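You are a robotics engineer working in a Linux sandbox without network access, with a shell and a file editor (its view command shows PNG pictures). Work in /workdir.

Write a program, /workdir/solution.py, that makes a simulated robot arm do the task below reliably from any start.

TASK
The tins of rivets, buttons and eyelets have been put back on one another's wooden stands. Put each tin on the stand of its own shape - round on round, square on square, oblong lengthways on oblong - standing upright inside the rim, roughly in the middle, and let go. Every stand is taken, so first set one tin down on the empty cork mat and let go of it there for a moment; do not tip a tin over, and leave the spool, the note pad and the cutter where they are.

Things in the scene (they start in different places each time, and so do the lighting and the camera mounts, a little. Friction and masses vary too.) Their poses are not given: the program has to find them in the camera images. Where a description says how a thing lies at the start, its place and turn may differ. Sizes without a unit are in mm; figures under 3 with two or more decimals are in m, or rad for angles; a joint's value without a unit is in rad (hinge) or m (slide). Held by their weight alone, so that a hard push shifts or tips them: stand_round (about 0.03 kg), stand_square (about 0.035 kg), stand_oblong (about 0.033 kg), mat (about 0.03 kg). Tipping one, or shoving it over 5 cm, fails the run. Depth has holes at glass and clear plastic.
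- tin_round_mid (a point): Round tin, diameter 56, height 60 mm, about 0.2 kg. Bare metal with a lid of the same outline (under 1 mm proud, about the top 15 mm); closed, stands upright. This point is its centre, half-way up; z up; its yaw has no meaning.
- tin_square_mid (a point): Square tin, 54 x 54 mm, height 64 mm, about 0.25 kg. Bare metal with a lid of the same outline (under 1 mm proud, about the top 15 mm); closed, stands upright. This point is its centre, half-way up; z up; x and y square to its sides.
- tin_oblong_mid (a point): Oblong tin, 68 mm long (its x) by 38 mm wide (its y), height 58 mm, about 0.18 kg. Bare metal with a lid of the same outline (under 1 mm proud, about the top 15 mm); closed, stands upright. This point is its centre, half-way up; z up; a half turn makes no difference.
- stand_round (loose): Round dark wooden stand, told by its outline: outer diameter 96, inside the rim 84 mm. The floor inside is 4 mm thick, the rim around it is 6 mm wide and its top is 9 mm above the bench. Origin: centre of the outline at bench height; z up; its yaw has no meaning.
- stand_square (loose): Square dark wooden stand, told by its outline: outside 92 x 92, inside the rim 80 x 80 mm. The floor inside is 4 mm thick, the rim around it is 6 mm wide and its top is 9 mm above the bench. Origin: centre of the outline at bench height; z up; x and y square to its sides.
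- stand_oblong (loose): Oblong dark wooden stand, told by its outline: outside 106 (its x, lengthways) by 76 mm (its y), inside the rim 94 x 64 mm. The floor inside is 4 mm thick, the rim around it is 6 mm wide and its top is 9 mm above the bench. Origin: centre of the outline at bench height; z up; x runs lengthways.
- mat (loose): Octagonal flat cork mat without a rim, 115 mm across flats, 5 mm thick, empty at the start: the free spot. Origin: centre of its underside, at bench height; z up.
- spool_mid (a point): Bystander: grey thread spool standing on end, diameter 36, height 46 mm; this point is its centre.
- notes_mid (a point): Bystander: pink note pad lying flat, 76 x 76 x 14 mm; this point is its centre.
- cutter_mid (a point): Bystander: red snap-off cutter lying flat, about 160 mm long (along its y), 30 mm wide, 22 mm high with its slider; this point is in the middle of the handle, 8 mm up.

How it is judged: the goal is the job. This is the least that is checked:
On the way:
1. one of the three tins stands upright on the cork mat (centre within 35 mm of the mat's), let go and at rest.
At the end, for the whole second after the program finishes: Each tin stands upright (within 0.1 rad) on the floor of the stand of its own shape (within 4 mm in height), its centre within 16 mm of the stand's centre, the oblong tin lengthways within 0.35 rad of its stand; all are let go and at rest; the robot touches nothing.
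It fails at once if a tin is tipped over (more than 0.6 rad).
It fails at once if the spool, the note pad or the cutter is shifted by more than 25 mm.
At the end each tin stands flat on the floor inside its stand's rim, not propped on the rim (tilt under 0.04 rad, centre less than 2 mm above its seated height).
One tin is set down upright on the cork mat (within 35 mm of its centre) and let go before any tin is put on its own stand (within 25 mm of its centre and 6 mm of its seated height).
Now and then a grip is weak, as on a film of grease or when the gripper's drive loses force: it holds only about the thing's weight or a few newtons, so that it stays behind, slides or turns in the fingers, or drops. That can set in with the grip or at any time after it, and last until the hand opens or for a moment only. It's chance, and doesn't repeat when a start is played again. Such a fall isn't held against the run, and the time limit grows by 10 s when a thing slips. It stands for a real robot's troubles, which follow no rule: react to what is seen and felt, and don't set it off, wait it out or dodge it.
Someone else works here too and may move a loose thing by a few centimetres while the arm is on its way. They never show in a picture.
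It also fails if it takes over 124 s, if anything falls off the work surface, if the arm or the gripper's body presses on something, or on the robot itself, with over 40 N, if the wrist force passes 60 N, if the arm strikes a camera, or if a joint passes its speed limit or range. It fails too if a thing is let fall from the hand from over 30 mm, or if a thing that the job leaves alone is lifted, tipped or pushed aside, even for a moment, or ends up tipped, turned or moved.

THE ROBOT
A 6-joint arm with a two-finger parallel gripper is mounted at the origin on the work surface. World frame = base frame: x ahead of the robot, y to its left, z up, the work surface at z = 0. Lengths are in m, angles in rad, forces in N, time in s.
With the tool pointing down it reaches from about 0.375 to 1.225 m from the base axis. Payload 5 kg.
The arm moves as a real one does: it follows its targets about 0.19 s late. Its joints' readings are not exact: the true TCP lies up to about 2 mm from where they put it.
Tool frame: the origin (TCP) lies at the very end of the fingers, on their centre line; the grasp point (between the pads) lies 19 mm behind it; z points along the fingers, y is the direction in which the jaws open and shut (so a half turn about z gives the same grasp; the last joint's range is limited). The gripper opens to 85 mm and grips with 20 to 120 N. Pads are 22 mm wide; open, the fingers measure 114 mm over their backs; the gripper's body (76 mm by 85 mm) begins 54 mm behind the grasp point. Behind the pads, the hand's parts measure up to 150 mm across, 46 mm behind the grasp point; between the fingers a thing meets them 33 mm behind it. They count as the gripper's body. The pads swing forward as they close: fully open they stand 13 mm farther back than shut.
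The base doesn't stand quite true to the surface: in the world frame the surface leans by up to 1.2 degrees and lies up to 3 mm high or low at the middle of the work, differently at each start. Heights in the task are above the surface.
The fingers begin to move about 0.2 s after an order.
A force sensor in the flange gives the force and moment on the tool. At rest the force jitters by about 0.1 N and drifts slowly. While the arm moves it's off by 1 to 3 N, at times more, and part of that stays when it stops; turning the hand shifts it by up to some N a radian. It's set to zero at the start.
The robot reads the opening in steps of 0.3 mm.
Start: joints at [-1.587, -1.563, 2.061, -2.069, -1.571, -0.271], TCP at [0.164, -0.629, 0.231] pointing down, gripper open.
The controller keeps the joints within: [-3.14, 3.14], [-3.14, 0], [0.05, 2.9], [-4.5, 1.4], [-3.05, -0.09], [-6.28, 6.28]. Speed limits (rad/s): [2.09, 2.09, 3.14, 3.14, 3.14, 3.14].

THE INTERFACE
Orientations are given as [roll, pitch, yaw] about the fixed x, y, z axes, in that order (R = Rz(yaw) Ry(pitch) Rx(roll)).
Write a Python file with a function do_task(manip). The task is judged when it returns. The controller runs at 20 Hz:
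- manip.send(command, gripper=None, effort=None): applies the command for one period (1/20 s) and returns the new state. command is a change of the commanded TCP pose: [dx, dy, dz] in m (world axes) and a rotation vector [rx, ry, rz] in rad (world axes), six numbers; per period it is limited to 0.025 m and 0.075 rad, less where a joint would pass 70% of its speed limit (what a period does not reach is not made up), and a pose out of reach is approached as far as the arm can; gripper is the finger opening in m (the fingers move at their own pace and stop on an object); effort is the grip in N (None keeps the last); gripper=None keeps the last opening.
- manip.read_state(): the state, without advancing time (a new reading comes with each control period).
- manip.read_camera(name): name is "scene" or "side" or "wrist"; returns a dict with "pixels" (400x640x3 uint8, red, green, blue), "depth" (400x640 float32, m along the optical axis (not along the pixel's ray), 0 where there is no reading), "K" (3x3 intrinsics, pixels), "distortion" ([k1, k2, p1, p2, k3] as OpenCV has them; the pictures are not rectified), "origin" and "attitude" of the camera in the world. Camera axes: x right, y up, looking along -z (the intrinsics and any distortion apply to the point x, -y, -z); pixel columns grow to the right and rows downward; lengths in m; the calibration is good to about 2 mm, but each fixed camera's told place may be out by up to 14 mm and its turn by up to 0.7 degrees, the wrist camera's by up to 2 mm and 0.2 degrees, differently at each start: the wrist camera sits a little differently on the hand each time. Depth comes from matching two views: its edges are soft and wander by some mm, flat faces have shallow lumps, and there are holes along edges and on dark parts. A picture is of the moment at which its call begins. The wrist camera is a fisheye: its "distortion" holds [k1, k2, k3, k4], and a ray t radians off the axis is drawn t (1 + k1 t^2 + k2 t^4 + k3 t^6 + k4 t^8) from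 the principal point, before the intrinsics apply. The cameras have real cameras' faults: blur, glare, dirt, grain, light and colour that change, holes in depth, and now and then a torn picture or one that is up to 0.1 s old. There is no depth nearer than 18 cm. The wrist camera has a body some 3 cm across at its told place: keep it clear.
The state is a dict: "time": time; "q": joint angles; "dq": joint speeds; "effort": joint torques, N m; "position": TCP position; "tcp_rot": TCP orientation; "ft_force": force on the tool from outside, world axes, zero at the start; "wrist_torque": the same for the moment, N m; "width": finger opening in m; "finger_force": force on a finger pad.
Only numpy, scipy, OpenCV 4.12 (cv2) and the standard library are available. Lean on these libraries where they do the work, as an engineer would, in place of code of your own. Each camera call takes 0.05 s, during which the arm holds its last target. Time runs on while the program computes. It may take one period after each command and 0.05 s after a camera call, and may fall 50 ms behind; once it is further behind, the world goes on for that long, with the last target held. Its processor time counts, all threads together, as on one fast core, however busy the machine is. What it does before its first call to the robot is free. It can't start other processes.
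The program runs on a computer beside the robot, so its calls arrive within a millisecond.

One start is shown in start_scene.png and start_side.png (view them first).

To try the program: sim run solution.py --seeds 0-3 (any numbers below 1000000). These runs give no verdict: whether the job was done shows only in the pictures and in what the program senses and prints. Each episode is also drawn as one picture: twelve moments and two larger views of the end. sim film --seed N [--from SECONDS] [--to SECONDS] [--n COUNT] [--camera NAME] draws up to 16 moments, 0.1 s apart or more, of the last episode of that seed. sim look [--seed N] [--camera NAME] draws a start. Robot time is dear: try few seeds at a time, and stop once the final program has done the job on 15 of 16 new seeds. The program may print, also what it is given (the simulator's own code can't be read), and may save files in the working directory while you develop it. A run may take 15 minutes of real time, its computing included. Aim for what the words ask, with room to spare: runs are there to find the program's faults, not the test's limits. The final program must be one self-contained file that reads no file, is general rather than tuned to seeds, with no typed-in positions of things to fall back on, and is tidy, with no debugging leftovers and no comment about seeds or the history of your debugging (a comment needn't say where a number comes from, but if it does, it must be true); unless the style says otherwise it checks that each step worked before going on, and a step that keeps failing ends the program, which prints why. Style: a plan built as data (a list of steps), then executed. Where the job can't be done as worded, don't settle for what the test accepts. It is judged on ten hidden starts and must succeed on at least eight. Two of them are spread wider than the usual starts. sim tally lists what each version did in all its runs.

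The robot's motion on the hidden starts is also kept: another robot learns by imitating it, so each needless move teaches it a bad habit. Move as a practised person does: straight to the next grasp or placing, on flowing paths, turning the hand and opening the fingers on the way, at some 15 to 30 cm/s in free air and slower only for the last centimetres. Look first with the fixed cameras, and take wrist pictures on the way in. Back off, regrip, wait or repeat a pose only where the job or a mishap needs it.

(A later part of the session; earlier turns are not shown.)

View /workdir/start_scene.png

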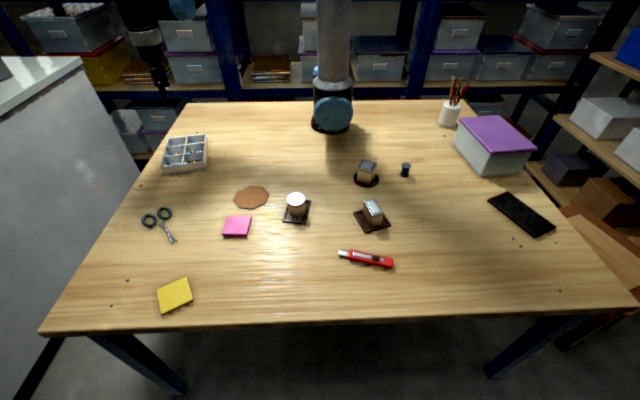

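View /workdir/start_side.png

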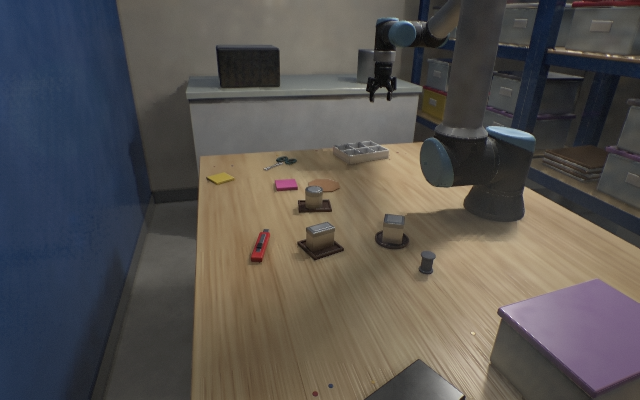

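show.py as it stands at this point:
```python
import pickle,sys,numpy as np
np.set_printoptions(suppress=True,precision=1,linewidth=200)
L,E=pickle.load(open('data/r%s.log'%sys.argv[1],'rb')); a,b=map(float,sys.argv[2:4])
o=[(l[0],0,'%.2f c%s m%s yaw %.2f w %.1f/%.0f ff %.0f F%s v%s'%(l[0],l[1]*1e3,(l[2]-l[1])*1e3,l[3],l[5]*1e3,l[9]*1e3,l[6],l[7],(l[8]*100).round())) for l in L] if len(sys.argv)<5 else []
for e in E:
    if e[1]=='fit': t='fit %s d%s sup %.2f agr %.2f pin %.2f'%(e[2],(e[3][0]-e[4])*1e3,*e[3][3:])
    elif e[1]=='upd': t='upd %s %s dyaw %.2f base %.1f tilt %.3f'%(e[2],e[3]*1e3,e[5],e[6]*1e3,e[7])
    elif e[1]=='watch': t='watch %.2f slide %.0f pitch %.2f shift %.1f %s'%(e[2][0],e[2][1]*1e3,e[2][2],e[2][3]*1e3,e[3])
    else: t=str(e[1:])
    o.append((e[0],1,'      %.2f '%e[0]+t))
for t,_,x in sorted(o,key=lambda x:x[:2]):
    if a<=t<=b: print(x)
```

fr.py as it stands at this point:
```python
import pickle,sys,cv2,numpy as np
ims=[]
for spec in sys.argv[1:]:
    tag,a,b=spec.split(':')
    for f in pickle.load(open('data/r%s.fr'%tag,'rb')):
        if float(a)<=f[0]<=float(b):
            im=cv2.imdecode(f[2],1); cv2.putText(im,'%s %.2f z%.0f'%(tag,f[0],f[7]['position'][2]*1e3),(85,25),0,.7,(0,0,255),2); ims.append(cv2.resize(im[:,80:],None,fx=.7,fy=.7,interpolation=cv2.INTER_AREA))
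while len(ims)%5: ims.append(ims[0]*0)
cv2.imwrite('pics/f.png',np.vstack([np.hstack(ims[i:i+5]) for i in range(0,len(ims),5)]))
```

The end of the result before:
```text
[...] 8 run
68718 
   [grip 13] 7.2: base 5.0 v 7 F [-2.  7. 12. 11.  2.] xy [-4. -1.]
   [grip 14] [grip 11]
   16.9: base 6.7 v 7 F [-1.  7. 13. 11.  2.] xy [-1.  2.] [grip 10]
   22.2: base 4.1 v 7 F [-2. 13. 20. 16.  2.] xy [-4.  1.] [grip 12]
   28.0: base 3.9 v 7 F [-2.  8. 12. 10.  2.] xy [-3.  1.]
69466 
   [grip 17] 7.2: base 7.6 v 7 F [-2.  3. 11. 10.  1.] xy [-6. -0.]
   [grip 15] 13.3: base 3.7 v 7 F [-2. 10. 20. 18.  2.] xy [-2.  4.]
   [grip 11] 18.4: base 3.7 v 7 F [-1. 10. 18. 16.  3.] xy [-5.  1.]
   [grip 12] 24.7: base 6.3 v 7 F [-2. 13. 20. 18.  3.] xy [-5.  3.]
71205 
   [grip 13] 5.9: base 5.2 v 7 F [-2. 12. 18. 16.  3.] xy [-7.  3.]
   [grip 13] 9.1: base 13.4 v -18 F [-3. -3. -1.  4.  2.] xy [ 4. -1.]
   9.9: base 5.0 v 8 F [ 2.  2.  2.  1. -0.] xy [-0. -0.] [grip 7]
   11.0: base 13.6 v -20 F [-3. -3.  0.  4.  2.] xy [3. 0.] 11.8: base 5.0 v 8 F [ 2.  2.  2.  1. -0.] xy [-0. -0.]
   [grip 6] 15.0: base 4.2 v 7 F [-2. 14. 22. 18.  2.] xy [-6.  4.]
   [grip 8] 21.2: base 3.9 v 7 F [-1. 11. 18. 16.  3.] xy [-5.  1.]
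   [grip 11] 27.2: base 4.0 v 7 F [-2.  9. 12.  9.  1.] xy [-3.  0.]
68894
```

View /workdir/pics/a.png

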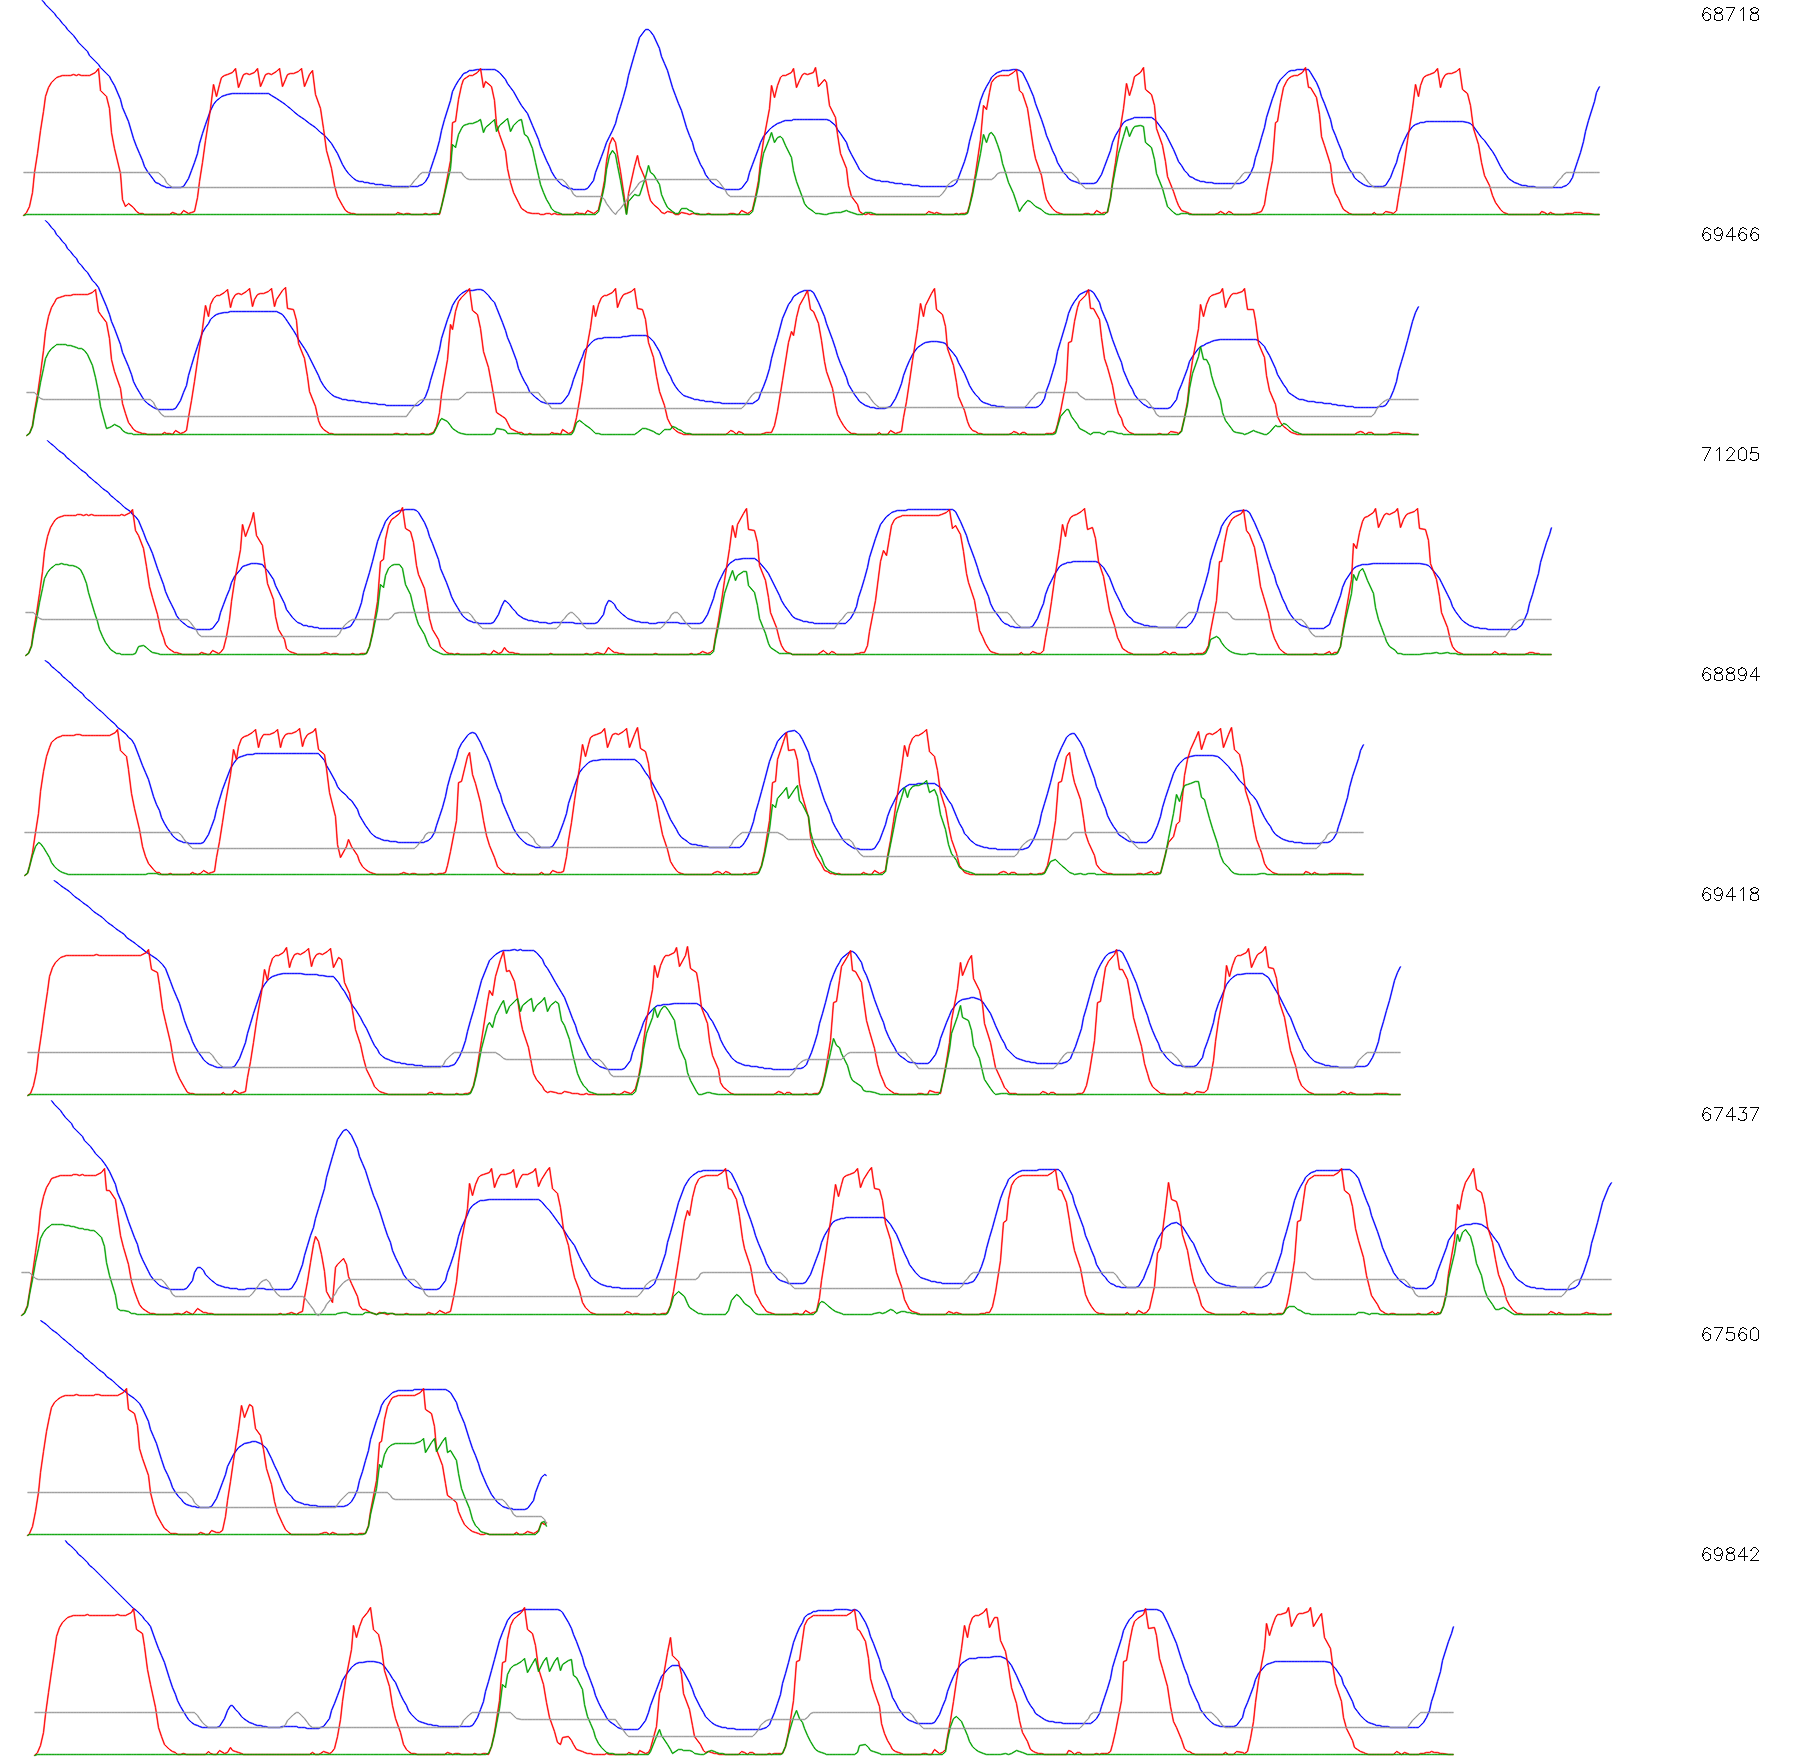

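```bash
cd /workdir; python3 show.py 67560 9.4 10; echo; python3 show.py 68718 10.4 11.2; echo; python3 show.py 67437 3.1 5.8 | cut -c1-130; echo; python3 show.py 69842 9.2 10.2 e; python3 show.py 69466 3 3.8;  python3 fr.py 69842:9.3:10 69466:3.5:4.2 68718:10.5:12.2
```

View /workdir/pics/f.png

```text
9.44 c[617.9 223.6  25.3] m[0.2 0.  0.4] yaw -2.78 w 37.8/0 ff 22 F[-4.   2.1  5.9] v[0. 0. 0.]
      9.44 ('done', 'pick', 'oblong tin', np.float64(0.021401722347641948), 0.037822999999999996)
9.49 c[617.9 223.6  28.4] m[ 0.3  0.  -2.8] yaw -2.78 w 37.8/0 ff 23 F[-4.2  1.6  7.4] v[0. 0. 6.]
9.54 c[617.9 223.6  34.7] m[ 0.2  0.  -8.9] yaw -2.78 w 37.8/0 ff 22 F[-2.4  1.9 -2.1] v[ 0.  0. 13.]
9.59 c[617.9 223.6  44.2] m[ -0.2  -0.  -17.5] yaw -2.78 w 37.8/0 ff 21 F[-2.8  2.2 -2.3] v[ 0.  0. 19.]
9.69 c[617.9 223.6  60.7] m[ -0.5  -0.1 -25.8] yaw -2.78 w 37.8/0 ff 16 F[-3.7  2.2 -3.9] v[ 0.  0. 22.]
      9.69 watch 0.00 slide 0 pitch 0.00 shift 0.0 False
9.74 c[616.7 218.2  77.2] m[  0.8   5.4 -34.5] yaw -2.80 w 37.8/0 ff 12 F[-2.9  1.5 -0.6] v[-2. -7. 22.]
9.79 c[616.7 218.2  57.2] m[ 1.1  4.9 -6.5] yaw -2.80 w 37.8/0 ff 9 F[-2.6  2.6 -2.5] v[0. 0. 0.]
      9.79 ('halt',)
9.84 c[617.2 220.6  54. ] m[0.7 1.4 3.9] yaw -2.80 w 37.8/0 ff 5 F[-1.7  1.3  3.1] v[ 1.  5. -6.]
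9.89 c[617.6 222.1  47.9] m[ 0.7 -1.2 12.1] yaw -2.80 w 31.9/0 ff 0 F[-2.7  1.3  3.2] v[  1.   3. -12.]
9.94 c[617.7 222.9  42.7] m[ 1.8 -2.1 17. ] yaw -2.80 w 23.9/0 ff 32 F[-4.6  1.9 63.9] v[  0.   2. -10.]

10.43 c[473.8  59.2  25. ] m[-0.1  0.   0.7] yaw -2.78 w 42.0/0 ff 0 F[ 1.  1. -0.] v[-0. -0. -0.]
10.48 c[473.8  59.2  25. ] m[ 0.2 -0.   0.6] yaw -2.78 w 37.8/0 ff 23 F[-0.8  1.4 10.7] v[-0. -0. -0.]
10.53 c[473.8  59.2  25. ] m[ 0.3 -0.1  0.5] yaw -2.78 w 37.8/0 ff 23 F[-2.   1.7 12.4] v[0. 0. 0.]
      10.53 ('done', 'pick', 'oblong tin', np.float64(0.02153782514970762), 0.037822999999999996)
10.58 c[473.8  59.2  28.2] m[ 0.5 -0.1 -2.6] yaw -2.78 w 37.8/0 ff 23 F[-1.9  1.7 13.3] v[0. 0. 6.]
10.63 c[473.8  59.2  34.5] m[ 0.4 -0.1 -8.8] yaw -2.78 w 37.8/0 ff 21 F[ 1.5  0.9 -1.8] v[ 0.  0. 13.]
10.68 c[473.8  59.2  43.9] m[ -0.1   0.  -17.4] yaw -2.78 w 37.8/0 ff 21 F[-0.1  0.6 -3.4] v[ 0.  0. 19.]
10.78 c[473.8  59.2  60.4] m[ -0.4   0.  -25.7] yaw -2.78 w 37.8/0 ff 20 F[ 0.4  0.3 -2.6] v[ 0.  0. 22.]
      10.78 watch 0.00 slide 0 pitch 0.00 shift 0.0 False
10.83 c[472.8  53.8  73.6] m[  0.9   5.4 -31.1] yaw -2.80 w 37.5/0 ff 20 F[-0.4  0.6 -2.5] v[-1. -7. 18.]
10.88 c[471.6  47.8  79.7] m[  2.3  10.9 -29.6] yaw -2.83 w 37.5/0 ff 20 F[ 0.3  1.9 -3.5] v[ -2. -12.  12.]
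10.93 c[469.9  39.4  84.2] m[  3.7  17.5 -26. ] yaw -2.86 w 37.1/0 ff 20 F[ 1.4  2.8 -2.9] v[ -3. -17.   9.]
10.98 c[467.7  28.6  87.4] m[  5.3  24.9 -21.3] yaw -2.91 w 31.6/0 ff 0 F[ 2.   3.5 -1. ] v[ -4. -22.   6.]
11.03 c[466.   20.2  93.7] m[  6.2  28.  -20.7] yaw -2.94 w 23.6/70 ff 0 F[ 0.6  1.1 -2.2] v[ -3. -17.  13.]
11.08 c[464.8  14.2 103.2] m[  6.   27.1 -24.3] yaw -2.97 w 15.6/70 ff 0 F[1.2 1.  0.4] v[ -2. -12.  19.]
11.13 c[464.1  10.6 114.2] m[  5.1  23.1 -29.5] yaw -2.98 w 7.6/70 ff 0 F[2.9 1.  0.9] v[-1. -7. 22.]
11.18 c[463.9   9.4 125.2] m[  3.8  17.2 -33.7] yaw -2.99 w 0.7/70 ff 0 F[ 1.2 -0.5 -1.2] v[-0. -2. 22.]

3.14 c[ 403.6 -250.3   25. ] m[-0.   0.   0.4] yaw -0.12 w 42.0/0 ff 0 F[-1.5 -0.5  0.3] v[ 0.  0. -0.]
3.19 c[ 403.6 -250.3   25. ] m[ 0.1 -0.1  0.4] yaw -0.12 w 37.8/0 ff 22 F[-1.6  0.1  4.7] v[ 0.  0. -0.]
3.24 c[ 403.6 -250.3   25. ] m[ 0.2 -0.2  0.4] yaw -0.12 w 37.8/0 ff 22 F[-3.2  1.6  9.2] v[0. 0. 0.]
      3.24 ('done', 'pick', 'oblong tin', np.float64(0.021355411533497282), 0.037822999999999996)
3.29 c[ 403.6 -250.3   28.1] m[ 0.2 -0.3 -2.8] yaw -0.12 w 37.8/0 ff 22 F[-3.3  1.5 10.1] v[0. 0. 6.]
3.34 c[ 403.6 -250.3   34.4] m[ 0.1 -0.2 -9. ] yaw -0.12 w 37.8/0 ff 21 F[-2.  -0.1 -1.7] v[ 0.  0. 13.]
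3.39 c[ 403.6 -250.3   43.9] m[ -0.1   0.1 -17.5] yaw -0.12 w 37.8/0 ff 20 F[-2.  -0.  -2.5] v[ 0.  0. 19.]
3.49 c[ 403.6 -250.3   60.4] m[ -0.3   0.2 -25.6] yaw -0.12 w 37.8/0 ff 5 F[-2.1 -0.1 -3.6] v[ 0.  0. 22.]
3.54 c[ 403.6 -250.3   40.4] m[-0.1  0.   2.1] yaw -0.12 w 37.8/0 ff 4 F[-3.   0.6 -0.1] v[0. 0. 0.]
      3.54 ('halt',)
3.59 c[ 403.6 -250.3   37.2] m[ 0.4 -0.4 10.7] yaw -0.12 w 37.8/0 ff 3 F[-2.8  0.7  3.7] v[ 0.  0. -6.]
3.64 c[ 403.6 -250.3   34. ] m[ 0.7 -0.7 13.5] yaw -0.12 w 37.8/0 ff 3 F[-2.9  0.2  2.2] v[ 0.  0. -7.]
3.69 c[ 403.6 -250.3   31.5] m[ 0.5 -0.5 12.8] yaw -0.12 w 37.8/0 ff 4 F[-3.5 -0.   1.1] v[ 0.  0. -5.]
3.74 c[ 403.6 -250.3   29.8] m[ 0.3 -0.3 10.9] yaw -0.12 w 37.8/0 ff 5 F[-2.8 -0.4  1.7] v[ 0.  0. -4.]
3.79 c[ 403.6 -250.3   28.6] m[ 0.2 -0.2  8.6] yaw -0.12 w 37.8/0 ff 5 F[-2.3 -0.7  0.7] v[ 0.  0. -2.]
3.84 c[ 403.6 -250.3   28. ] m[ 0.1 -0.1  6.5] yaw -0.12 w 37.8/0 ff 6 F[-2.1 -0.5 -0. ] v[ 0.  0. -1.]
3.89 c[ 403.6 -250.3   27.6] m[ 0.  -0.1  4.6] yaw -0.12 w 37.8/0 ff 6 F[-1.8 -0.3  0.8] v[ 0.  0. -1.]
3.94 c[ 403.6 -250.3   27.3] m[ 0.  -0.1  3.4] yaw -0.12 w 37.8/0 ff 7 F[-2.5 -1.   1.5] v[ 0.  0. -1.]
3.99 c[ 403.6 -250.3   26.9] m[ 0.  -0.   2.5] yaw -0.12 w 37.8/0 ff 5 F[-2.2 -1.   1.2] v[ 0.  0. -1.]
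4.04 c[ 403.6 -250.3   26.6] m[ 0.  -0.1  2. ] yaw -0.12 w 37.8/0 ff 5 F[-2.3 -0.7  1.1] v[ 0.  0. -1.]
4.09 c[ 403.6 -250.3   26.2] m[ 0.  -0.1  1.7] yaw -0.12 w 37.8/0 ff 5 F[-2.6 -0.7  0.7] v[ 0.  0. -1.]
4.14 c[ 403.6 -250.3   25.9] m[ 0.  -0.1  1.5] yaw -0.12 w 37.8/0 ff 5 F[-2.6 -0.8  1. ] v[ 0.  0. -1.]
4.19 c[ 403.6 -250.3   25.5] m[ 0.  -0.1  1.4] yaw -0.12 w 37.8/0 ff 5 F[-2.3 -0.9  0.9] v[ 0.  0. -1.]
4.24 c[ 403.6 -250.3   25.2] m[ 0.  -0.1  1.4] yaw -0.12 w 37.8/0 ff 5 F[-2.4 -0.2  0.6] v[ 0.  0. -1.]
4.29 c[ 403.6 -250.3   24.8] m[ 0.  -0.1  1.4] yaw -0.12 w 37.8/0 ff 5 F[-2.8 -0.4  1.2] v[ 0.  0. -1.]
4.34 c[ 403.6 -250.3   26.6] m[ 0.  -0.1 -0.8] yaw -0.12 w 37.8/0 ff 5 F[-2.3 -1.   1.1] v[0. 0. 0.]
      4.34 ('halt',)
4.39 c[ 403.6 -250.3   26.6] m[ 0.  -0.1 -1. ] yaw -0.12 w 37.8/70 ff 5 F[-2.4 -0.6  0.8] v[0. 0. 0.]
4.44 c[ 403.6 -250.3   26.6] m[-0.   0.  -0.8] yaw -0.12 w 37.8/70 ff 4 F[-2.6 -0.7  0.2] v[0. 0. 0.]
4.49 c[ 403.6 -250.3   26.6] m[-0.   0.  -0.6] yaw -0.12 w 37.8/70 ff 4 F[-2.6 -0.1  0.3] v[0. 0. 0.]
4.54 c[ 403.6 -250.3   26.6] m[-0.   0.  -0.4] yaw -0.12 w 37.8/70 ff 4 F[-2.9 -0.3  0. ] v[0. 0. 0.]
4.59 c[ 403.6 -250.3   26.6] m[ 0.  -0.  -0.2] yaw -0.12 w 43.7/70 ff 0 F[-2.6 -0.1  0.5] v[0. 0. 0.]
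4.64 c[ 403.6 -250.3   26.6] m[ 0.  -0.  -0.1] yaw -0.12 w 51.0/70 ff 0 F[-2.6 -0.3  0.4] v[0. 0. 0.]
4.69 c[ 403.6 -250.3   25.8] m[ 0.  -0.   0.7] yaw -0.12 w 58.6/0 ff 0 F[-2.4 -0.4  0.4] v[ 0.  0. -2.]
4.74 c[ 403.6 -250.3   25.3] m[ 0.  -0.   1.1] yaw -0.12 w 65.6/0 ff 0 F[-2.3 -0.3  0.3] v[ 0.  0. -1.]
4.79 c[ 403.6 -250.3   25.1] m[ 0.  -0.   1.1] yaw -0.12 w 69.7/0 ff 0 F[-2.2 -0.1  0.1] v[ 0.  0. -0.]
4.84 c[ 403.6 -250.3   25.1] m[ 0.  -0.   0.9] yaw -0.12 w 70.1/0 ff 0 F[-2.1 -0.1  0.1] v[ 0.  0. -0.]
4.89 c[ 403.6 -250.3   25. ] m[0.  0.  0.6] yaw -0.12 w 64.2/0 ff 0 F[-1.5 -0.1  0.3] v[ 0.  0. -0.]
4.94 c[ 403.6 -250.3   25. ] m[0.  0.  0.4] yaw -0.12 w 56.9/0 ff 0 F[-1.5  0.3  0.6] v[ 0.  0. -0.]
4.99 c[ 403.6 -250.3   25. ] m[-0.   0.   0.3] yaw -0.12 w 49.6/0 ff 0 F[-1.9 -0.1  0.6] v[ 0.  0. -0.]
5.04 c[ 403.6 -250.3   25. ] m[-0.   0.   0.2] yaw -0.12 w 42.0/0 ff 0 F[-2.  -0.1  0.7] v[ 0.  0. -0.]
5.09 c[ 403.6 -250.3   25. ] m[ 0.1 -0.1  0.2] yaw -0.12 w 37.8/0 ff 22 F[-1.6 -0.4  0.9] v[ 0.  0. -0.]
5.14 c[ 403.6 -250.3   25. ] m[ 0.1 -0.1  0.2] yaw -0.12 w 37.8/0 ff 22 F[-2.8  0.5  6. ] v[0. 0. 0.]
      5.14 ('done', 'pick', 'oblong tin', np.float64(0.02116763428982674), 0.037822999999999996)
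5.19 c[ 403.6 -250.3   28.1] m[ 0.1 -0.1 -3. ] yaw -0.12 w 37.8/0 ff 22 F[-2.7  0.7  6.4] v[0. 0. 6.]
5.24 c[ 403.6 -250.3   34.4] m[ 0.  -0.  -9.2] yaw -0.12 w 37.8/0 ff 22 F[-1.8 -0.3 -1.7] v[ 0.  0. 13.]
5.29 c[ 403.6 -250.3   43.9] m[ -0.2   0.2 -17.5] yaw -0.12 w 37.8/0 ff 21 F[-1.9 -0.4 -2.1] v[ 0.  0. 19.]
5.39 c[ 403.6 -250.3   60.4] m[ -0.3   0.3 -25.7] yaw -0.12 w 37.8/0 ff 20 F[-2.  -0.9 -2.9] v[ 0.  0. 22.]
      5.39 watch 0.00 slide 0 pitch 0.00 shift 0.0 False
5.44 c[ 404.6 -244.8   76.9] m[ -1.2  -5.3 -34.4] yaw -0.12 w 37.5/0 ff 20 F[-1.7 -0.9 -0.3] v[ 1.  7. 22.]
5.49 c[ 405.8 -238.8   86.9] m[ -2.1 -11.1 -36.6] yaw -0.12 w 37.5/0 ff 20 F[-2.2 -1.4 -3. ] v[ 2. 12. 20.]
5.54 c[ 407.4 -230.4   95.1] m[ -3.3 -17.8 -35.6] yaw -0.12 w 35.4/0 ff 0 F[-2.8 -1.8 -0.3] v[ 3. 17. 16.]
5.59 c[ 409.5 -219.6  101.7] m[ -4.6 -25.5 -32.3] yaw -0.12 w 27.4/0 ff 0 F[-2.  -2.6 -1.6] v[ 4. 22. 13.]
5.64 c[ 411.2 -211.2  111.4] m[ -5.  -28.8 -32.4] yaw -0.12 w 19.4/70 ff 0 F[-2.  -0.7  0. ] v[ 3. 17. 19.]
5.69 c[ 412.4 -205.2  122.4] m[ -4.8 -27.8 -34.5] yaw -0.12 w 11.5/70 ff 0 F[-2.  -1.2 -0.4] v[ 2. 12. 22.]
5.74 c[ 413.1 -201.6  133.4] m[ -4.  -23.8 -36.6] yaw -0.12 w 3.5/70 ff 0 F[-1.3 -0.1 -0.9] v[ 1.  7. 22.]
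5.79 c[ 413.4 -200.4  144.4] m[ -3.  -17.7 -38.2] yaw -0.12 w 0.0/70 ff 0 F[-1.6  0.8 -0.4] v[ 1.  2. 22.]

      9.48 fit oblong tin d[-32. -26.] sup 0.00 agr 0.00 pin 0.00
      9.48 fit square stand d[  0.8 -42.3] sup 0.35 agr 0.64 pin 0.11
      9.48 upd square stand [ 480.5 -144.3] dyaw -0.03 base 0.0 tilt 0.000
      9.68 fit oblong tin d[-10.7  -3. ] sup 0.25 agr 0.80 pin 0.05
      9.68 fit square stand d[-4.3 40.8] sup 0.64 agr 0.95 pin 0.25
      9.68 upd square stand [ 476.2 -103.6] dyaw 0.02 base 0.0 tilt 0.000
      9.88 fit oblong tin d[-10.5  -2.5] sup 0.38 agr 0.74 pin 0.19
      9.88 fit square stand d[ 0.2 -0.5] sup 0.78 agr 0.97 pin 0.31
      9.88 upd square stand [ 476.4 -104.1] dyaw 0.01 base 0.0 tilt 0.000
      10.08 fit oblong tin d[-9.1 -1.2] sup 0.52 agr 0.72 pin 0.22
      10.08 upd oblong tin [ 478.3 -109.4] dyaw 0.03 base 3.9 tilt 0.002
      10.08 fit square stand d[ 0.6 -0.6] sup 0.73 agr 0.93 pin 0.30
      10.08 upd square stand [ 476.9 -104.4] dyaw 0.00 base 0.0 tilt 0.000
3.03 c[ 322.8 -296.6   24.7] m[ 0.2 -0.3  0.5] yaw -0.41 w 37.8/0 ff 23 F[-0.2  3.3 15.6] v[0. 0. 0.]
      3.03 ('done', 'pick', 'oblong tin', np.float64(0.021499150737489196), 0.037822999999999996)
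3.08 c[ 322.8 -296.6   27.8] m[ 0.2 -0.4 -2.7] yaw -0.41 w 37.8/0 ff 23 F[-0.6  3.8 17.1] v[0. 0. 6.]
3.13 c[ 322.8 -296.6   34.1] m[ 0.2 -0.4 -8.8] yaw -0.41 w 37.8/0 ff 21 F[ 1.3 -0.7 -0.3] v[ 0.  0. 13.]
3.18 c[ 322.8 -296.6   43.6] m[ -0.1   0.1 -17.4] yaw -0.41 w 37.8/0 ff 21 F[ 0.6 -0.1 -3.4] v[ 0.  0. 19.]
3.28 c[ 322.8 -296.6   60.1] m[ -0.3   0.4 -25.7] yaw -0.41 w 37.8/0 ff 23 F[ 1.1  0.4 -5.4] v[ 0.  0. 22.]
      3.28 watch 0.00 slide 0 pitch 0.00 shift 0.0 False
3.33 c[ 326.5 -292.4   76.6] m[ -3.7  -4.  -34.5] yaw -0.41 w 37.8/0 ff 23 F[ 2.4  0.1 -2.4] v[ 5.  6. 22.]
3.38 c[ 330.5 -287.8   87.3] m[ -7.3  -8.5 -37.4] yaw -0.41 w 37.8/0 ff 23 F[-0.2 -0.2 -4.8] v[ 8.  9. 22.]
3.43 c[ 336.1 -281.3   96.3] m[-11.7 -13.7 -37.2] yaw -0.41 w 37.8/0 ff 23 F[ 2.2 -0.7 -2.4] v[11. 13. 18.]
3.48 c[ 343.3 -273.   103.5] m[-16.5 -19.6 -34.4] yaw -0.41 w 37.8/0 ff 23 F[ 0.8 -0.5 -1.3] v[14. 17. 14.]
3.53 c[ 352.1 -262.8  109.1] m[-21.7 -26.  -30.1] yaw -0.41 w 37.8/0 ff 23 F[ 0.6 -3.3  0.2] v[18. 20. 11.]
3.58 c[ 361.3 -252.2  113.3] m[-25.9 -31.1 -25.1] yaw -0.41 w 37.8/0 ff 23 F[-0.1 -2.2 -0.3] v[18. 21.  8.]
3.68 c[ 375.1 -236.3  117.5] m[-25.5 -31.  -14.9] yaw -0.41 w 37.8/0 ff 23 F[-1.4 -0.3 -0.4] v[18. 21.  6.]
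      3.68 watch 0.00 slide 4 pitch 0.00 shift -1.0 False
3.73 c[ 388.8 -220.5  121.6] m[-30.8 -37.1 -13.6] yaw -0.41 w 37.8/0 ff 23 F[ 2.   2.5 -0.7] v[18. 21.  5.]
3.78 c[ 398.  -209.9  122.6] m[-32.3 -38.6 -10.6] yaw -0.41 w 37.8/0 ff 23 F[ 0.1 -0.7 -2.1] v[18. 21.  2.]
```

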